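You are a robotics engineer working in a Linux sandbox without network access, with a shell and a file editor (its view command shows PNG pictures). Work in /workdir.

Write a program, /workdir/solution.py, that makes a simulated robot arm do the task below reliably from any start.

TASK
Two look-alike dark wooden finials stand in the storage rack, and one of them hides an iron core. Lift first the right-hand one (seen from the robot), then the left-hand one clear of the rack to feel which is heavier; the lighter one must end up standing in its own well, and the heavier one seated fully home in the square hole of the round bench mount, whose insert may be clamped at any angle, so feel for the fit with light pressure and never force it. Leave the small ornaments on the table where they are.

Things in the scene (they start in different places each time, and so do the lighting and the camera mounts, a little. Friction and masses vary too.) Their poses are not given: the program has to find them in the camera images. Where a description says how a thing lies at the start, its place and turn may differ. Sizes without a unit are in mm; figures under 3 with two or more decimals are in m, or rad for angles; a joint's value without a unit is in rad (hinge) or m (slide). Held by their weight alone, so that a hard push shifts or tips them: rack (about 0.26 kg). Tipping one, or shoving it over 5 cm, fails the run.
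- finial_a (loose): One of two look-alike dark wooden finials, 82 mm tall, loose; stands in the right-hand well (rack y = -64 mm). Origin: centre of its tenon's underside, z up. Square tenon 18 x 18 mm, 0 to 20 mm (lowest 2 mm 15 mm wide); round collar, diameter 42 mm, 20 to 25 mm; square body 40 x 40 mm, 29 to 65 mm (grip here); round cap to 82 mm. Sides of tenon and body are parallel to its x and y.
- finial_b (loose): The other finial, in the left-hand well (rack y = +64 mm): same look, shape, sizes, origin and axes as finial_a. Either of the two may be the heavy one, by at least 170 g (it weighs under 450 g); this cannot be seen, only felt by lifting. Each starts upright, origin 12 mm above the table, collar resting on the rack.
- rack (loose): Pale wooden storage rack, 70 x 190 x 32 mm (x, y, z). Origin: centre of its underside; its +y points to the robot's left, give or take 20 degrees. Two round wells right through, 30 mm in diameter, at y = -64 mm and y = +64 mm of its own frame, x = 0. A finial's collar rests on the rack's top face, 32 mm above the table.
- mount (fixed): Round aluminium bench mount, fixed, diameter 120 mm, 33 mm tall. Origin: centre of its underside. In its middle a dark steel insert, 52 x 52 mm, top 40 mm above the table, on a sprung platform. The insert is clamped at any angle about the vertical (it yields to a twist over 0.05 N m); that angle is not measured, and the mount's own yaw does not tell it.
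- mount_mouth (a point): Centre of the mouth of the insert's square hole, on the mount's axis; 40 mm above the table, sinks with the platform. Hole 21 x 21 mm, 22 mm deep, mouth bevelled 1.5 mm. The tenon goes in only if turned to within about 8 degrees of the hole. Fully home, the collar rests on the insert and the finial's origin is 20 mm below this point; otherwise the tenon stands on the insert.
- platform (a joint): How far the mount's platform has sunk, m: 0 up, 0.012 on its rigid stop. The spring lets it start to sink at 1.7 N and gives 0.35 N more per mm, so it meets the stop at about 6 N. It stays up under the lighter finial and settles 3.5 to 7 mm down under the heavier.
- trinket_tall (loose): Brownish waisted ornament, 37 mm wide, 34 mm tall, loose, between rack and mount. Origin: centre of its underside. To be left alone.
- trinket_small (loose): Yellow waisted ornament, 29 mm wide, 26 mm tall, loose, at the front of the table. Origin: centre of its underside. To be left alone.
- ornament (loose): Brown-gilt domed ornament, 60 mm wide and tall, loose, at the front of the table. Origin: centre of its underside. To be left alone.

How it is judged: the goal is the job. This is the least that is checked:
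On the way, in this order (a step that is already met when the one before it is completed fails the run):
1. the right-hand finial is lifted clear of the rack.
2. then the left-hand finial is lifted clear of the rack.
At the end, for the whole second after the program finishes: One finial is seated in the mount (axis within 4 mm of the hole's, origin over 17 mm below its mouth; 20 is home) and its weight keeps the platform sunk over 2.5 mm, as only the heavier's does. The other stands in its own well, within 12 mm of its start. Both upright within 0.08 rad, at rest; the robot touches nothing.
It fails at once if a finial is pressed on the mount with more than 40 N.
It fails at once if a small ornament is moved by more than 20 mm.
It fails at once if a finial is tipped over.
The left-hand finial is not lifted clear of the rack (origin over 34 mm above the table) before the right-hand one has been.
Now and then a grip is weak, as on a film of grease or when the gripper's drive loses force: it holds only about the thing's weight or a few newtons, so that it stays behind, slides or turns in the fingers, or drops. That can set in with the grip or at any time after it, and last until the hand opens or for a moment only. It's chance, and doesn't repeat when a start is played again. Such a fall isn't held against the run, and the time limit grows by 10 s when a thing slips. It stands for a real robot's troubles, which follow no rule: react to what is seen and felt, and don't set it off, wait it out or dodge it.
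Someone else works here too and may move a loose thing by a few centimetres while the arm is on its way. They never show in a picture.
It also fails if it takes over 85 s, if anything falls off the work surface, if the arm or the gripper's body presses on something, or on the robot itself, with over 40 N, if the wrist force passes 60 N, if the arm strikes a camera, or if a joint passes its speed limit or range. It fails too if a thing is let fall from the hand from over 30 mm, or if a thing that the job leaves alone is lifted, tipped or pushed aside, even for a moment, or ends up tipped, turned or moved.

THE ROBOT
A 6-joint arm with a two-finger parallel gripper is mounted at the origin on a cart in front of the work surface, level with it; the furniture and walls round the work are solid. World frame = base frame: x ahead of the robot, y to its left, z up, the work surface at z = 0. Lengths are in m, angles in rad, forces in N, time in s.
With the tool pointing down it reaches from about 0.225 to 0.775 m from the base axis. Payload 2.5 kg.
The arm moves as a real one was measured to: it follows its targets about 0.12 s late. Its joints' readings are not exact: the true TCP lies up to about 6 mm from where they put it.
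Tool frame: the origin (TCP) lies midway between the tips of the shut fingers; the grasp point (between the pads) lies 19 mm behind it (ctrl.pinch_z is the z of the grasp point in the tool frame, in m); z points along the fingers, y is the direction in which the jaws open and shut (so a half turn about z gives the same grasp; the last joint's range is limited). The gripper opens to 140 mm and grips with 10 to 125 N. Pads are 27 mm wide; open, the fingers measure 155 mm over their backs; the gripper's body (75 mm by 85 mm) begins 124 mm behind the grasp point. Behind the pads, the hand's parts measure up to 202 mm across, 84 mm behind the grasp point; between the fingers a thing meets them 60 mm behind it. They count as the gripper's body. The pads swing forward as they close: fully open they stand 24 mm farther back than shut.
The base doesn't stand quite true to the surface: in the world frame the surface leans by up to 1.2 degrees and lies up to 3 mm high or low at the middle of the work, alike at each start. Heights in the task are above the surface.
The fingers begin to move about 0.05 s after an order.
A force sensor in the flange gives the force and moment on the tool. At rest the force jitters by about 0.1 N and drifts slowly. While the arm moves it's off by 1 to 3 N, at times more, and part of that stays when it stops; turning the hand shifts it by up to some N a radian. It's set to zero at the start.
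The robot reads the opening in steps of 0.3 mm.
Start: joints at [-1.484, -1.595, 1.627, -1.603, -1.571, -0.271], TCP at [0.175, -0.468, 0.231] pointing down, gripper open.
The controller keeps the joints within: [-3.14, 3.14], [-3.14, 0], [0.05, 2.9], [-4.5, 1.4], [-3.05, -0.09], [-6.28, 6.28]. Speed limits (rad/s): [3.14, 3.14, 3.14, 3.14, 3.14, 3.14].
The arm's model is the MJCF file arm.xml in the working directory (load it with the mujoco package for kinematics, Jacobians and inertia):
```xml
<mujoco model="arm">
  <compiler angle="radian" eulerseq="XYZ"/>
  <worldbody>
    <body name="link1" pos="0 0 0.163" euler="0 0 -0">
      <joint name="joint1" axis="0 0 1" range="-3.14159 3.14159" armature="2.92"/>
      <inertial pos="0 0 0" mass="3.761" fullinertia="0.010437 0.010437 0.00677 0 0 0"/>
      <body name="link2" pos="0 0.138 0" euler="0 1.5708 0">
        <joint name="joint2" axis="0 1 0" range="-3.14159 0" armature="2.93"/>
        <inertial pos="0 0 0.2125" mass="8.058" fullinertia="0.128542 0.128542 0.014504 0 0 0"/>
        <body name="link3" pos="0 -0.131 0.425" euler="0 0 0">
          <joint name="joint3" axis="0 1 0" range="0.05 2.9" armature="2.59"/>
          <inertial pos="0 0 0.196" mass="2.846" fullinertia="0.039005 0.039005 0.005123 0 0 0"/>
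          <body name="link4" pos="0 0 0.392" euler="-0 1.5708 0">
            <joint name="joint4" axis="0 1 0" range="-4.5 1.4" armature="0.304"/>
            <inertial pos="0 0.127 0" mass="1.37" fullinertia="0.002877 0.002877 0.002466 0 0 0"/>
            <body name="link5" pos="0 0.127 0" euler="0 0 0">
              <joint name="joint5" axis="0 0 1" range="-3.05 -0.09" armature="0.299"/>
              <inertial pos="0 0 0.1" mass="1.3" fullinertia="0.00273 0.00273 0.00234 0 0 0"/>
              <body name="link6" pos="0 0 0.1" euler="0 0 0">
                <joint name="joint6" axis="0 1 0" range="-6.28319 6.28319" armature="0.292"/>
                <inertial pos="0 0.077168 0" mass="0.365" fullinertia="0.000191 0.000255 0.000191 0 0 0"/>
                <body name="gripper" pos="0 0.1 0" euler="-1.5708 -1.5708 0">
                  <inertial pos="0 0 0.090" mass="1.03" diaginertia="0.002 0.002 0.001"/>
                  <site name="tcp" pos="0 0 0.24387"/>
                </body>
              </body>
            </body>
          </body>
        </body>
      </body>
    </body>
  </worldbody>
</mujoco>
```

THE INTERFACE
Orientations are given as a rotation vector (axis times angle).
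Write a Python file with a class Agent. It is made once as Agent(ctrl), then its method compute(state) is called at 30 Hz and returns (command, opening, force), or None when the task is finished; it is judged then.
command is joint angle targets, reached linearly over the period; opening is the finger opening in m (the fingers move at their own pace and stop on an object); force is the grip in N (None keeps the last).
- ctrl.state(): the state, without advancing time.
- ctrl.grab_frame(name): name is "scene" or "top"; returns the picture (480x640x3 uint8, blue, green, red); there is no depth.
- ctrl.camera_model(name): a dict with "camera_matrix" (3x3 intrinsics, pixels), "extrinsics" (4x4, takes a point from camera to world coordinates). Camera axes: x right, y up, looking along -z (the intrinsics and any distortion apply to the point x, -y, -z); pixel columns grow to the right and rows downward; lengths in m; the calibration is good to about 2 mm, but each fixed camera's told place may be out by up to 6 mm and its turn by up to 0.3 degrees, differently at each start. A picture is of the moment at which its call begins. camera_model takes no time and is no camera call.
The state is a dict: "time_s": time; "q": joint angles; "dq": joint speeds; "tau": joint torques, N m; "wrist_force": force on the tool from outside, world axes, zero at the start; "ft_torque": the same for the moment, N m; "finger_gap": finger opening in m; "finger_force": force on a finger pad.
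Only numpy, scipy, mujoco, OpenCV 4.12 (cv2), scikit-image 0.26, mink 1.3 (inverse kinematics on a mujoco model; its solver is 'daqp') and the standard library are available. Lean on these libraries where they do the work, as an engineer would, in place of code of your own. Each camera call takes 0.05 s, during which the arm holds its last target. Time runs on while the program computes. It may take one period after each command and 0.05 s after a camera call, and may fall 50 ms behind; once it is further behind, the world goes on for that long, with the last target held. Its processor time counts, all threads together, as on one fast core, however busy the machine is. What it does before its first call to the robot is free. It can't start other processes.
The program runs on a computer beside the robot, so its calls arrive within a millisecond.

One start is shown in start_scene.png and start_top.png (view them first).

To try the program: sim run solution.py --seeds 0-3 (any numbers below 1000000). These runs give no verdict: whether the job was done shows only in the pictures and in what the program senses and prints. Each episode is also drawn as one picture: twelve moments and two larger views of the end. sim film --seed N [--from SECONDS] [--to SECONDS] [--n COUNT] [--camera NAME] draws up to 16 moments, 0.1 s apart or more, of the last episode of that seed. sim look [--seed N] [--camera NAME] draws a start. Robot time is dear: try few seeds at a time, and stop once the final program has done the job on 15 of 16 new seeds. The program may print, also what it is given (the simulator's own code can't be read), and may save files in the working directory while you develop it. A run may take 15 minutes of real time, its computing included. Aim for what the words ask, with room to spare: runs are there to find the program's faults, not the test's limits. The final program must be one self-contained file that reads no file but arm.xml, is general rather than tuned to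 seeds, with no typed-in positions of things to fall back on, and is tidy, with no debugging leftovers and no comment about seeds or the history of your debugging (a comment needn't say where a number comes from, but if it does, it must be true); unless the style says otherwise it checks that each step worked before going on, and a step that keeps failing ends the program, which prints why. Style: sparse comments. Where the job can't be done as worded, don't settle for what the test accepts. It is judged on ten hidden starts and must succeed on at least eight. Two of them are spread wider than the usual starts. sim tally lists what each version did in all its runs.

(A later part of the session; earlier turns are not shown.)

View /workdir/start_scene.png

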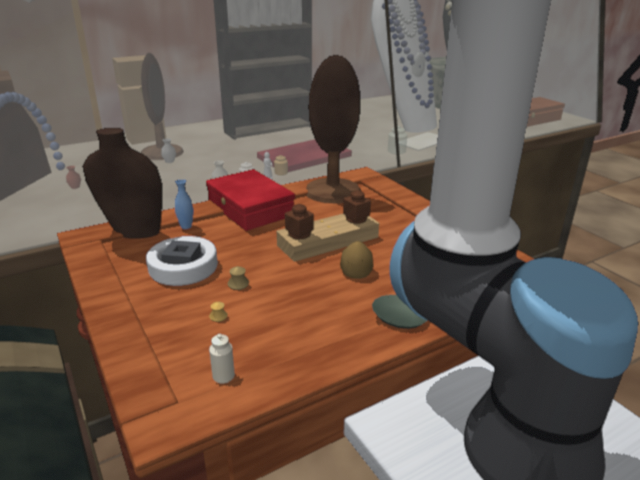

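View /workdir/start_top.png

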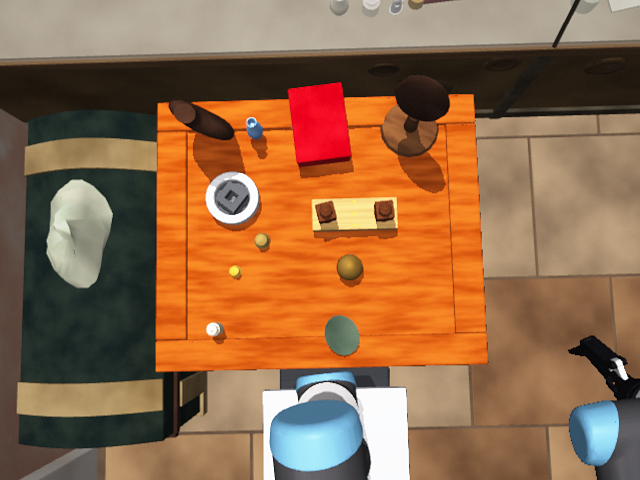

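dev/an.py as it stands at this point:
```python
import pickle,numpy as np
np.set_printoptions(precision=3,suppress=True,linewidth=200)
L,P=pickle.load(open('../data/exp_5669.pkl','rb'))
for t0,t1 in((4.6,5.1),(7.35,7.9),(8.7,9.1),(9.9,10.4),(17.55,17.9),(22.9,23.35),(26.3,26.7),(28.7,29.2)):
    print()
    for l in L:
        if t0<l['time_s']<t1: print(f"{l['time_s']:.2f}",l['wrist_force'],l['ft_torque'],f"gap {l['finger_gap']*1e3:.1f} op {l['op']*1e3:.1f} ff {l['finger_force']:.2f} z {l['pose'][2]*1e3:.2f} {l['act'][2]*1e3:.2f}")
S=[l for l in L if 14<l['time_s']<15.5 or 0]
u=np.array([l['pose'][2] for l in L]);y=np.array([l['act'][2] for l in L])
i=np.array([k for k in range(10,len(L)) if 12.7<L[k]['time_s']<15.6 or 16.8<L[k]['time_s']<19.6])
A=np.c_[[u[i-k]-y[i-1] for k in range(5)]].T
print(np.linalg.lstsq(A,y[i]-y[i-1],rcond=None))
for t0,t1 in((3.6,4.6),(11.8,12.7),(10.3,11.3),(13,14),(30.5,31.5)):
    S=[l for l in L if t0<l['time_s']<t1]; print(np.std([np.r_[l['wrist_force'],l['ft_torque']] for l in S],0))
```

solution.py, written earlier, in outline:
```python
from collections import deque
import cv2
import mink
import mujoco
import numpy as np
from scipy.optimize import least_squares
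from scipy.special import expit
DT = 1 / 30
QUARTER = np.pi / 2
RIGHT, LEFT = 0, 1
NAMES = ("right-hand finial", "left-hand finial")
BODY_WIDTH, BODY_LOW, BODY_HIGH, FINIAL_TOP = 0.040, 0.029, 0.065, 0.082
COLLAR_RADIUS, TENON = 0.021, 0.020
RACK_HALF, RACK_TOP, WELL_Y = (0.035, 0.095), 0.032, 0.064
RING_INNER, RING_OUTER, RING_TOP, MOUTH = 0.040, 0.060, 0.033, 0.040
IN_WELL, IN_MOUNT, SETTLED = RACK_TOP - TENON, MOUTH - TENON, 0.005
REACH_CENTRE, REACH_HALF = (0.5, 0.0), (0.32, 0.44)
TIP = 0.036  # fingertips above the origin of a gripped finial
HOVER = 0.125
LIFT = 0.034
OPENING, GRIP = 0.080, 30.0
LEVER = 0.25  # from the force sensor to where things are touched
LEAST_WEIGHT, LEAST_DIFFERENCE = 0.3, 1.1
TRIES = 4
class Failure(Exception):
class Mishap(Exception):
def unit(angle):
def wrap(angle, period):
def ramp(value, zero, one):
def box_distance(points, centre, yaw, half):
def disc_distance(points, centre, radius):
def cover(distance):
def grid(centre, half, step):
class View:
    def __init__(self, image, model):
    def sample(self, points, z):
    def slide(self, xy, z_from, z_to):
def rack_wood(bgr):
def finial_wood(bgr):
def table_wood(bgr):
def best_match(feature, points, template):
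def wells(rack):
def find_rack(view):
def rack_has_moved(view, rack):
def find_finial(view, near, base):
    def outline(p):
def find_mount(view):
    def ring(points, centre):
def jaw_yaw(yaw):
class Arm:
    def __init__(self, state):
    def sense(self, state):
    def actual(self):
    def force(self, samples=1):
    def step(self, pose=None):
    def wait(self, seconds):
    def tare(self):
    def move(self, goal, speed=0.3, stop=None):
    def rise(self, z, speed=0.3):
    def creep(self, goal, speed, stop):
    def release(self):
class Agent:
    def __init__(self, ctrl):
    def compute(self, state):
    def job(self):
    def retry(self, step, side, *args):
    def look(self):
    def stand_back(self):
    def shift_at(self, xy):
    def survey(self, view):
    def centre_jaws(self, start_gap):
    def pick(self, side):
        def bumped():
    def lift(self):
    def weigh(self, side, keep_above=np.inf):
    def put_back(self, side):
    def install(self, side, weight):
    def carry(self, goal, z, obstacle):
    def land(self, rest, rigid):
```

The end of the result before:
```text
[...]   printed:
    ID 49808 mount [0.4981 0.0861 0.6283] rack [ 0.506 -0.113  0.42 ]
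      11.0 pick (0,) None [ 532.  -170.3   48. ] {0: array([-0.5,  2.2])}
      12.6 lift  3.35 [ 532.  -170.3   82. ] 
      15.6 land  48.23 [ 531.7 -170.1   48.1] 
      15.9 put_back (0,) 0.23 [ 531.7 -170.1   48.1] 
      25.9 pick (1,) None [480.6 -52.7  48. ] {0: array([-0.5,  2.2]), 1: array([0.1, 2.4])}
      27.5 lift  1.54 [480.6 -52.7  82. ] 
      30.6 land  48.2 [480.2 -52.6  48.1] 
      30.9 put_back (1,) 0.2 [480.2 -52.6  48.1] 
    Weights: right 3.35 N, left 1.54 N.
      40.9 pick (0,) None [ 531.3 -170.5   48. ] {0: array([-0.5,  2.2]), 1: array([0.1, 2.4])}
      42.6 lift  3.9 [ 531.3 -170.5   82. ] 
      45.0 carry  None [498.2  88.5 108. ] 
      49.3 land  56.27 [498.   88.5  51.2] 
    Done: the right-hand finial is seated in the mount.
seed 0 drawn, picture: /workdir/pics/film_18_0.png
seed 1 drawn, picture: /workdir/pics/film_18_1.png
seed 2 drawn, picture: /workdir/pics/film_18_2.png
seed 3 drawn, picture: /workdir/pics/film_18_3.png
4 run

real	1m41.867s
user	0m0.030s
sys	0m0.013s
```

```bash
cd /workdir/dev; python plot.py ../data/run_55758.pkl 0 29; cp ../pics/a.png ../pics/c.png;  python plot.py ../data/run_54546.pkl 28 39
```

View /workdir/pics/c.png

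View /workdir/pics/a.png

View /workdir/pics/film_18_1.png

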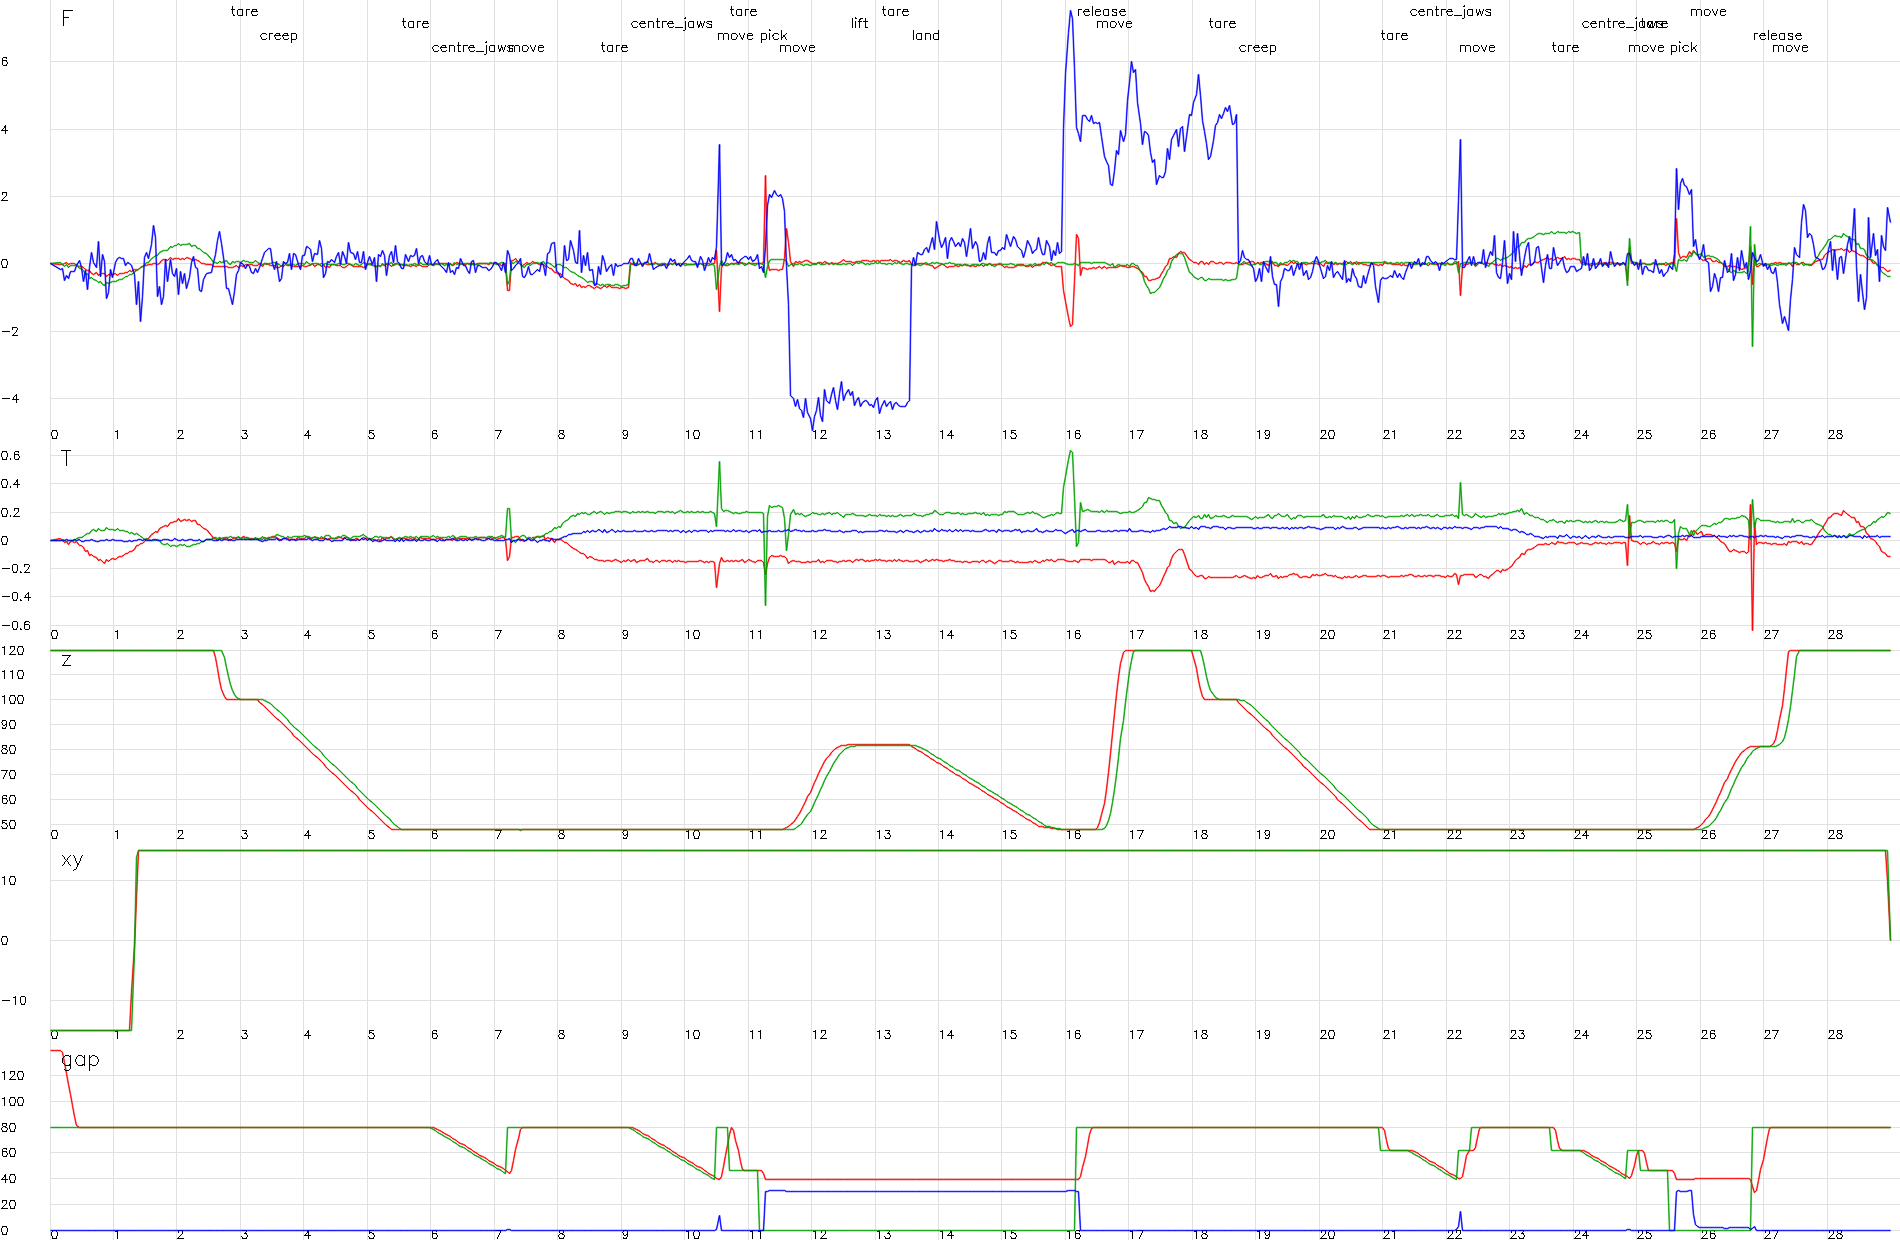

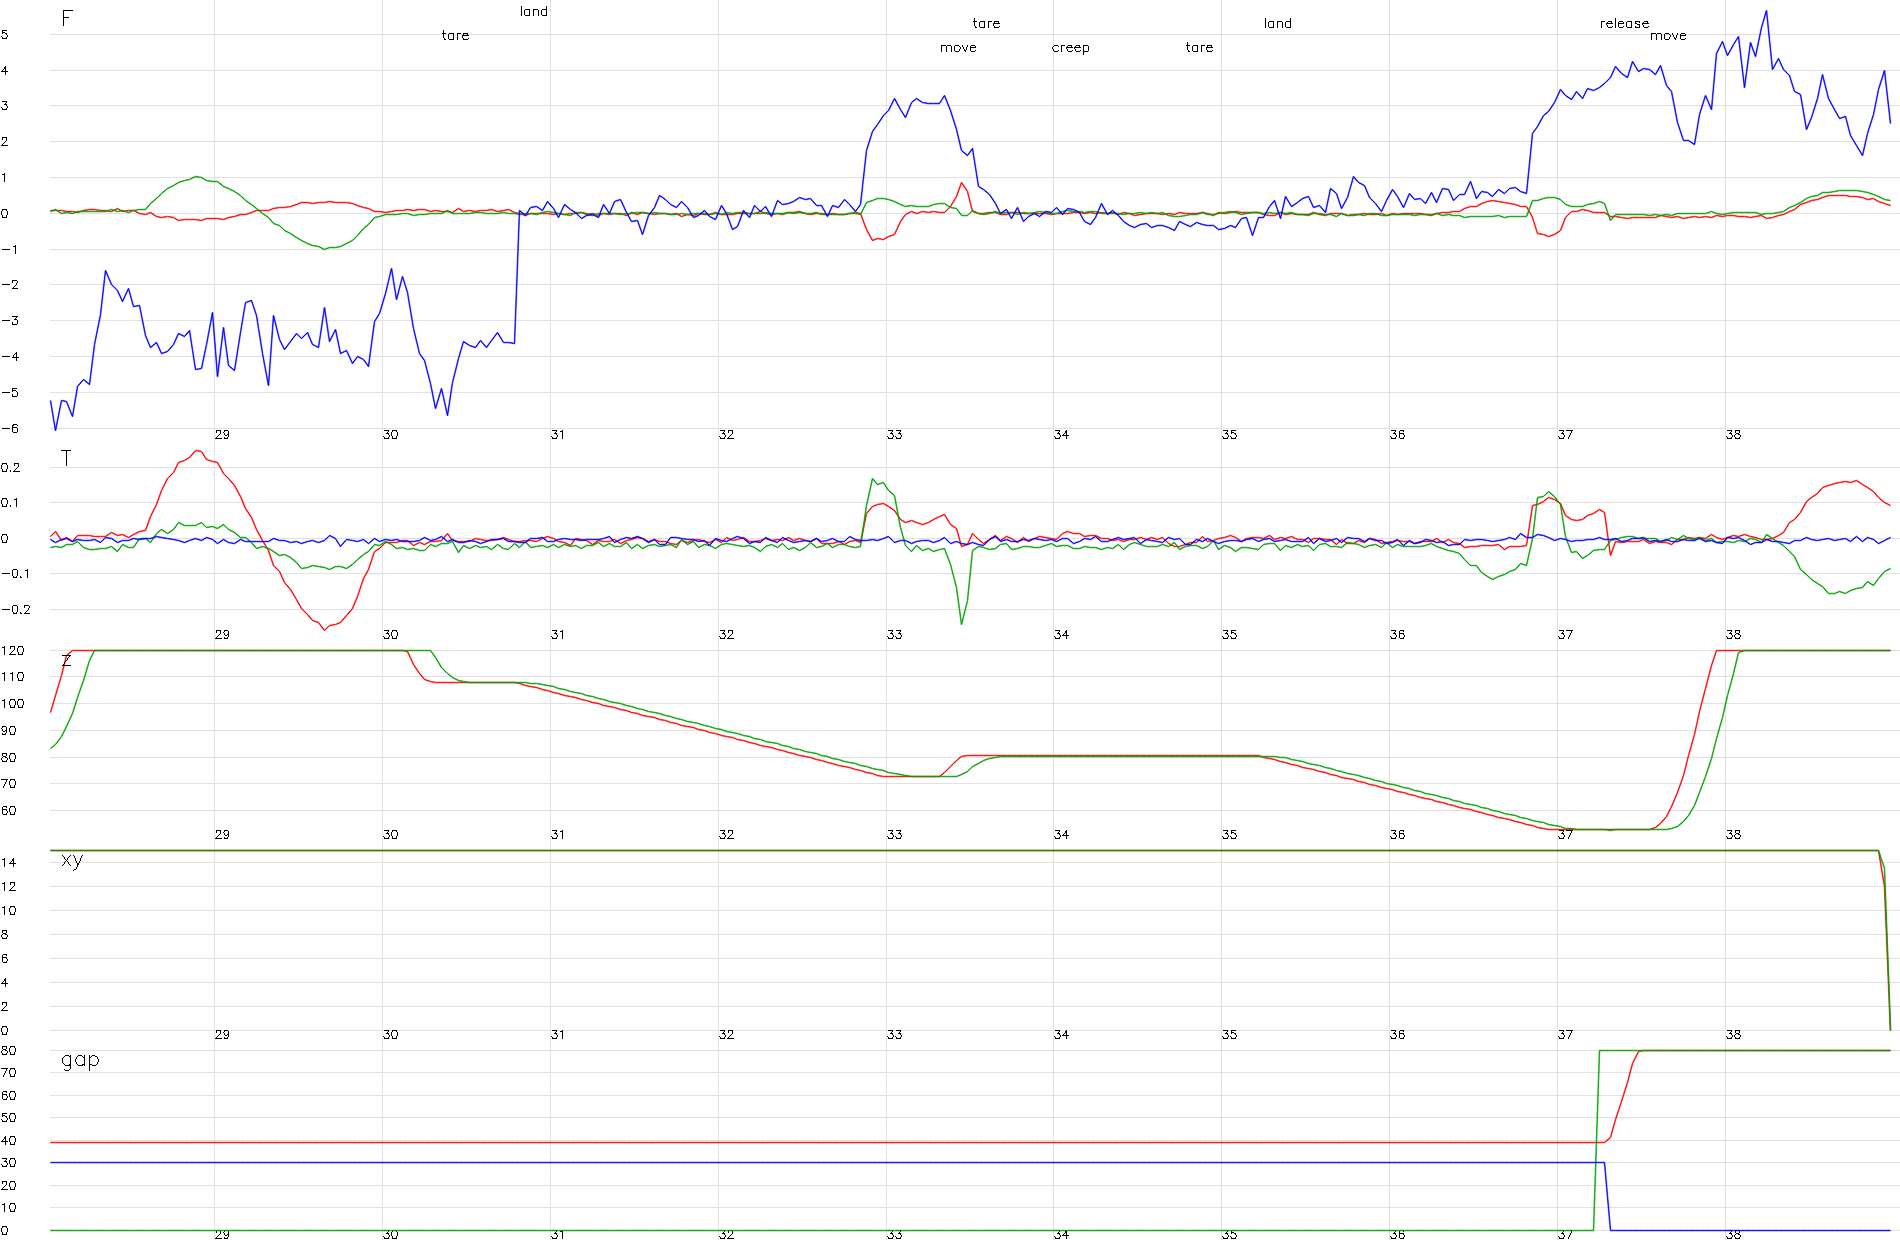

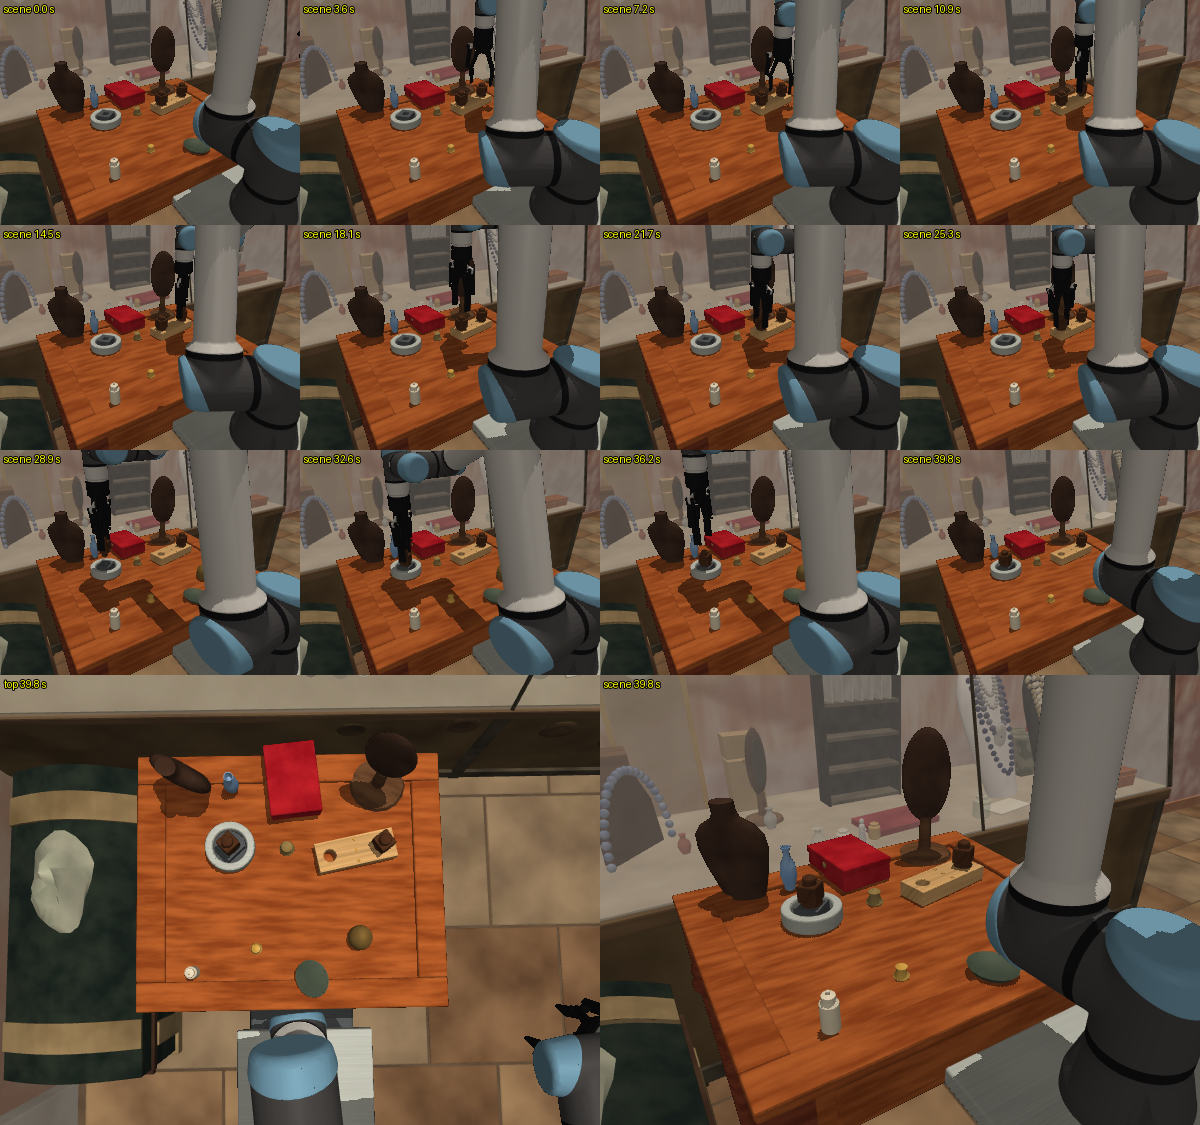

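```bash
cd /workdir/dev; cat > an.py <<'E'
import pickle,numpy as np,sys,glob
sys.path.insert(0,'..')
from solution import *
np.set_printoptions(precision=2,suppress=True,linewidth=200)
for f in glob.glob('../data/run_*.pkl'):
    L,P=pickle.load(open(f,'rb')); print(f)
    for i in range(1,len(L)):
        if L[i-1]['tag']=='centre_jaws' and L[i]['tag']!='centre_jaws':
            u=unit(L[i]['pose'][3])
            print(f" {L[i]['time_s']:.1f} yaw {np.degrees(L[i]['pose'][3]):.0f} gap {L[i]['finger_gap']*1e3:.1f}",np.array([l['f'][:2]@u for l in L[i-8:i+4]]),np.array([l['finger_force'] for l in L[i-1:i+3]]))
        if L[i-1]['op']==0 and L[i]['op']>0: print('  release',(L[i]['act'][:3]*1e3))
    v=View(*P[-1]['top']);v0=View(*P[0]['top']);r=find_rack(v);m=find_mount(v0)
    print('  rack moved',(r-find_rack(v0))*1e3)
    for w in wells(r):
        x=find_finial(v,w,IN_WELL); print('  end',None if x is None else (x[:2]*1e3,(x[:2]-w)*1e3))
    print('  in mount',find_finial(v,m[:2],.015)[:2]*1e3,m[:2]*1e3)
    w=[(round(l['time_s'],2),round(l['finger_force'],1),round(l['finger_gap']*1e3,1),round(l['f'][2],1)) for k,l in enumerate(L[10:]) if L[k]['op']==0 and l['op']==0 and l['finger_force']<27]
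    print('  weak',np.array(w).tolist())
E
python an.py; python plot.py ../data/run_58275.pkl 25 37
```

View /workdir/pics/a.png

```text
../data/run_49808.pkl
 6.8 yaw -149 gap 41.3 [-0.01  0.01 -0.04 -0.    0.06 -0.02 -0.   -0.02 -2.06 -1.18 -0.1   0.06] [0.   0.59 0.36 0.  ]
 10.0 yaw -59 gap 44.3 [ 0.02  0.   -0.02  0.04 -0.01  0.04 -0.01 -0.02 -1.   -0.66  0.03  0.08] [0.   0.31 0.15 0.  ]
  release [ 531.9  -170.21   48.23]
 22.2 yaw -144 gap 41.3 [ 0.04  0.02  0.01 -0.02  0.01  0.02  0.03  0.01 -0.45  0.16 -0.    0.03] [0.   0.05 0.   0.  ]
 24.9 yaw -54 gap 40.3 [-0.02 -0.04 -0.01 -0.03 -0.02 -0.01 -0.02  0.02  0.23 -0.69  0.03 -0.03] [ 0.    0.2  10.92  0.  ]
  release [480.56 -52.7   48.2 ]
 37.3 yaw -149 gap 41.3 [-0.01 -0.01  0.02 -0.02 -0.01 -0.01  0.02 -0.    0.57  0.74 -0.06  0.02] [0.   0.44 0.18 0.  ]
 40.0 yaw -59 gap 40.3 [-0.   -0.02  0.    0.01 -0.04 -0.03 -0.05  0.01 -0.79 -1.65 -0.04 -0.01] [ 0.    0.5  10.97  0.  ]
  release [498.01  88.5   51.26]
  rack moved [ 0.   -0.01 -0.1 ]
  end None
  end (array([479.83, -55.48]), array([-0.05, -0.68]))
  in mount [497.93  86.25] [498.08  86.06]
  weak []
../data/run_55758.pkl
 7.2 yaw -152 gap 45.3 [-0.01 -0.   -0.04 -0.    0.01  0.02  0.   -0.    0.99  0.94 -0.1  -0.11] [0.   0.26 0.25 0.  ]
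 10.5 yaw -62 gap 40.3 [ 0.   -0.    0.03  0.01  0.04  0.01  0.01  0.05  0.85 -0.6  -0.13 -0.  ] [ 0.    0.52 11.11  0.  ]
  release [457.44  98.04  48.19]
 22.2 yaw -23 gap 40.3 [ 0.03  0.03  0.02 -0.01 -0.01 -0.02 -0.   -0.02  0.17 -0.87 -0.05 -0.03] [ 0.02  2.83 14.32  0.  ]
 24.9 yaw -113 gap 41.3 [ 0.   -0.02 -0.02 -0.01  0.01  0.02 -0.02 -0.02  0.76 -0.89 -0.08 -0.04] [0.   0.2  0.75 0.  ]
  release [511.39 213.71  79.34]
 36.8 yaw -26 gap 41.3 [ 0.   -0.03 -0.01  0.    0.02 -0.   -0.02  0.02 -0.64  0.03  0.01 -0.01] [0.   0.1  0.02 0.  ]
 39.5 yaw -116 gap 39.5 [-0.03 -0.   -0.   -0.03 -0.03 -0.01 -0.03 -0.    0.2   0.16  0.11 -0.04] [ 0.   11.03 25.96  0.  ]
  release [510.83 213.57  48.13]
 51.2 yaw -152 gap 40.3 [-0.03 -0.02 -0.02 -0.01 -0.04  0.01  0.01 -0.03  0.99  1.8  -0.03  0.05] [ 0.    0.3  11.58  0.  ]
 54.0 yaw -62 gap 39.5 [-0.01 -0.04 -0.02  0.01 -0.02 -0.03 -0.01  0.02 -0.66 -0.42 -0.35 -0.02] [ 0.   11.16 25.62  0.  ]
  release [ 555.19 -172.81   54.45]
  rack moved [-0.04 -0.08  0.06]
  end None
  end (array([514.02, 214.57]), array([ 0.22, -1.11]))
  in mount [ 557.95 -171.06] [ 557.59 -171.26]
  weak [[25.89, 12.4, 39.5, 0.5], [25.93, 4.0, 39.8, 0.7], [25.96, 2.4, 40.0, 0.3], [25.99, 2.1, 40.0, 0.1], [26.02, 2.0, 40.0, 0.3], [26.06, 2.0, 40.0, 0.6], [26.09, 1.9, 40.0, 0.1], [26.12, 1.9, 40.0, 0.1], [26.16, 1.9, 40.0, -0.8], [26.19, 1.8, 40.0, -0.7], [26.23, 1.8, 40.0, -0.3], [26.26, 1.8, 40.0, -0.5], [26.29, 1.7, 40.0, -0.8], [26.32, 1.6, 40.0, -0.4], [26.36, 1.6, 40.0, -0.4], [26.39, 1.5, 40.0, 0.1], [26.43, 1.5, 40.0, -0.3], [26.46, 1.6, 40.0, -0.2], [26.49, 1.8, 40.0, 0.3], [26.52, 1.9, 40.0, -0.5], [26.56, 2.0, 40.0, -0.3], [26.59, 2.0, 40.0, 0.2], [26.62, 2.0, 39.8, -0.2], [26.66, 2.0, 39.8, 0.4], [26.69, 2.0, 39.8, -0.1], [26.73, 2.0, 39.8, 0.1], [26.76, 2.0, 39.8, -0.5], [26.79, 0.6, 39.2, -0.2]]
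../data/run_58275.pkl
 6.8 yaw -145 gap 44.3 [ 0.01 -0.01  0.02  0.01  0.    0.02  0.01  0.05 -0.2  -0.22  0.07  0.09] [0.   0.02 0.   0.  ]
 9.4 yaw -55 gap 63.3 [-0.01  0.01 -0.01  0.01 -0.02  0.   -0.    0.02  0.42 -0.02 -0.15 -0.36] [0.   0.23 0.   0.  ]
  release [ 588.83 -193.85   48.15]
 22.0 yaw -177 gap 46.4 [ 0.02  0.02  0.02  0.    0.    0.01  0.04  0.04  0.73  0.72 -0.19 -0.12] [0.   0.21 0.2  0.  ]
 24.6 yaw -87 gap 42.4 [ 0.02  0.02  0.04 -0.01  0.    0.03  0.01  0.01  0.44  0.46  0.1  -0.03] [0.   0.03 0.04 0.  ]
  release [587.87 166.66  59.15]
  rack moved [ 0.01 -0.01  0.24]
  end (array([ 580.96, -185.26]), array([1.1 , 0.59]))
  end None
  in mount [583.37 176.67] [582.75 176.38]
  weak []
../data/run_54546.pkl
 7.1 yaw -179 gap 48.2 [ 0.02 -0.03  0.02  0.02  0.01  0.04  0.05  0.03  0.23  0.01 -0.05 -0.18] [0.   0.06 0.   0.  ]
 10.4 yaw -89 gap 41.3 [-0.03  0.02  0.11  0.02  0.05  0.09  0.07  0.11  0.81  2.98  0.05 -0.06] [0.   0.3  0.95 0.  ]
  release [449.53  83.81  47.71]
 22.7 yaw -176 gap 41.3 [-0.    0.03  0.03 -0.02  0.04  0.01  0.03  0.02 -1.81 -0.99  0.1   0.07] [0.   0.54 0.25 0.  ]
 25.2 yaw -86 gap 45.3 [-0.02 -0.03 -0.04  0.01  0.05 -0.01 -0.02  0.    1.62  0.7   0.07 -0.17] [0.   0.55 0.07 0.  ]
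  release [540.27 -64.98  52.85]
  rack moved [0.06 0.21 0.39]
  end (array([453.75,  87.27]), array([0.2 , 2.49]))
  end None
  in mount [544.77 -61.73] [545.47 -59.45]
  weak [[11.4, 19.7, 39.2, -0.0], [11.43, 15.5, 39.5, 0.5], [11.47, 14.4, 39.5, -0.5], [11.5, 14.1, 39.5, -1.1], [11.53, 14.0, 39.5, -1.4], [11.57, 14.0, 39.5, -1.5], [11.6, 14.0, 39.5, -1.3], [11.63, 14.0, 39.5, -1.6], [11.67, 14.0, 39.5, -1.6], [11.7, 14.0, 39.5, -1.3], [11.73, 14.0, 39.5, -1.3], [11.77, 14.0, 39.5, -0.8], [11.8, 14.0, 39.5, -0.7], [11.83, 14.0, 39.5, -1.0], [11.87, 14.0, 39.5, -1.1], [11.9, 14.0, 39.5, -0.7], [11.93, 14.0, 39.5, -0.7], [11.97, 14.0, 39.5, -0.7], [12.0, 14.0, 39.5, -0.8], [12.03, 14.0, 39.5, -1.2], [12.07, 14.0, 39.5, -1.4], [12.1, 14.0, 39.5, -1.4], [12.13, 14.0, 39.5, -1.8], [12.17, 14.0, 39.5, -1.7], [12.2, 14.0, 39.5, -0.9], [12.23, 14.0, 39.5, -0.7], [12.27, 14.0, 39.5, -0.8], [12.3, 14.0, 39.5, -0.7], [12.33, 14.0, 39.5, -0.9], [12.37, 14.0, 39.5, -0.9], [12.4, 14.0, 39.5, -0.6], [12.43, 14.0, 39.5, -0.8], [12.47, 14.0, 39.5, -1.0], [12.5, 14.0, 39.5, -1.3], [12.53, 14.0, 39.5, -1.3], [12.57, 14.0, 39.5, -1.4], [12.6, 14.0, 39.5, -1.4], [12.63, 14.0, 39.5, -1.2], [12.67, 14.0, 39.5, -1.3], [12.7, 14.0, 39.5, -1.0], [12.73, 14.0, 39.5, -1.3], [12.77, 14.0, 39.5, -1.1], [12.8, 14.0, 39.5, -1.3], [12.83, 14.0, 39.5, -1.0], [12.87, 14.0, 39.5, -0.9], [12.9, 14.0, 39.5, -1.2], [12.93, 14.0, 39.5, -1.2], [12.97, 14.0, 39.5, -1.0], [13.0, 14.0, 39.5, -1.2], [13.03, 14.0, 39.5, -1.3], [13.07, 14.0, 39.5, -1.4], [13.1, 14.0, 39.5, -0.9], [13.13, 14.0, 39.5, -1.1], [13.17, 14.0, 39.5, -0.9], [13.2, 14.0, 39.5, -1.2], [13.23, 14.0, 39.5, -1.2], [13.27, 14.0, 39.5, -1.3], [13.3, 14.0, 39.5, -1.0], [13.33, 14.0, 39.5, -1.0], [13.37, 14.0, 39.5, -1.2], [13.4, 14.0, 39.5, -0.8], [13.43, 14.0, 39.5, -0.0], [13.47, 14.0, 39.5, -0.1], [13.5, 14.0, 39.5, 0.2], [13.53, 14.0, 39.5, 0.1], [13.57, 14.0, 39.5, 0.1], [13.6, 14.0, 39.5, 0.1], [13.63, 14.0, 39.5, 0.3], [13.67, 14.0, 39.5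, 0.1], [13.7, 14.0, 39.5, -0.0], [13.73, 14.0, 39.5, 0.1], [13.77, 14.0, 39.5, -0.3], [13.8, 14.0, 39.5, 0.1], [13.83, 14.0, 39.5, 0.3], [13.87, 14.0, 39.5, -0.0], [13.9, 14.0, 39.5, 0.5], [13.93, 14.0, 39.5, 0.1], [13.97, 14.0, 39.5, 0.5], [14.0, 14.0, 39.5, 0.1], [14.03, 14.0, 39.5, -0.1], [14.07, 14.0, 39.5, 0.3], [14.1, 14.0, 39.5, 0.4], [14.13, 14.0, 39.5, 0.6], [14.17, 14.0, 39.5, 0.7], [14.2, 14.0, 39.5, 0.5], [14.23, 14.0, 39.5, 0.4], [14.27, 14.0, 39.5, 0.2], [14.3, 14.0, 39.5, 0.5], [14.33, 14.0, 39.5, 0.4], [14.37, 14.0, 39.5, 0.3], [14.4, 14.0, 39.5, 0.3], [14.43, 14.0, 39.5, 0.2], [14.47, 14.0, 39.5, 0.4], [14.5, 14.0, 39.5, 0.3], [14.53, 14.0, 39.5, -0.0], [14.57, 14.0, 39.5, 0.6], [14.6, 14.0, 39.5, 0.7], [14.63, 14.0, 39.5, 0.8], [14.67, 14.0, 39.5, 0.8], [14.7, 14.0, 39.5, 0.5], [14.73, 14.0, 39.5, 0.4], [14.77, 14.0, 39.5, 0.3], [14.8, 14.0, 39.5, 0.1], [14.83, 14.0, 39.5, 0.3], [14.87, 14.0, 39.5, 0.4], [14.9, 14.0, 39.5, 0.5], [14.93, 14.0, 39.5, -0.0], [14.97, 14.0, 39.5, 0.6], [15.0, 14.0, 39.5, 0.5], [15.03, 14.0, 39.5, 0.6], [15.07, 14.0, 39.5, 0.8], [15.1, 14.0, 39.5, 0.6], [15.13, 14.0, 39.5, 0.7], [15.17, 14.0, 39.5, 0.3], [15.2, 14.0, 39.5, 0.4], [15.23, 14.0, 39.5, 0.6], [15.27, 14.0, 39.5, 0.3], [15.3, 14.0, 39.5, 0.4], [15.33, 14.0, 39.5, 0.6], [15.37, 14.0, 39.5, 0.7], [15.4, 14.0, 39.5, 1.0], [15.43, 14.0, 39.5, 0.8], [15.47, 14.0, 39.5, 1.1], [15.5, 14.0, 39.5, 0.9], [15.53, 14.0, 39.5, 0.5], [15.57, 14.0, 39.5, 0.8], [15.6, 14.0, 39.5, 0.6], [15.63, 14.0, 39.5, 0.6], [15.67, 14.0, 39.5, 0.7], [15.7, 14.0, 39.5, 0.7], [15.73, 14.0, 39.5, 0.9], [15.77, 14.0, 39.5, 0.7], [15.8, 14.0, 39.5, 0.7], [15.83, 14.0, 39.5, 0.6], [15.87, 14.0, 39.5, 0.6], [15.9, 14.1, 39.5, 1.1], [15.93, 14.2, 39.5, 3.0], [15.97, 14.1, 39.5, 2.9], [16.0, 14.0, 39.5, 2.8], [16.03, 14.0, 39.5, 3.2], [16.07, 14.0, 39.5, 3.2], [16.1, 14.0, 39.5, 3.1]]
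```

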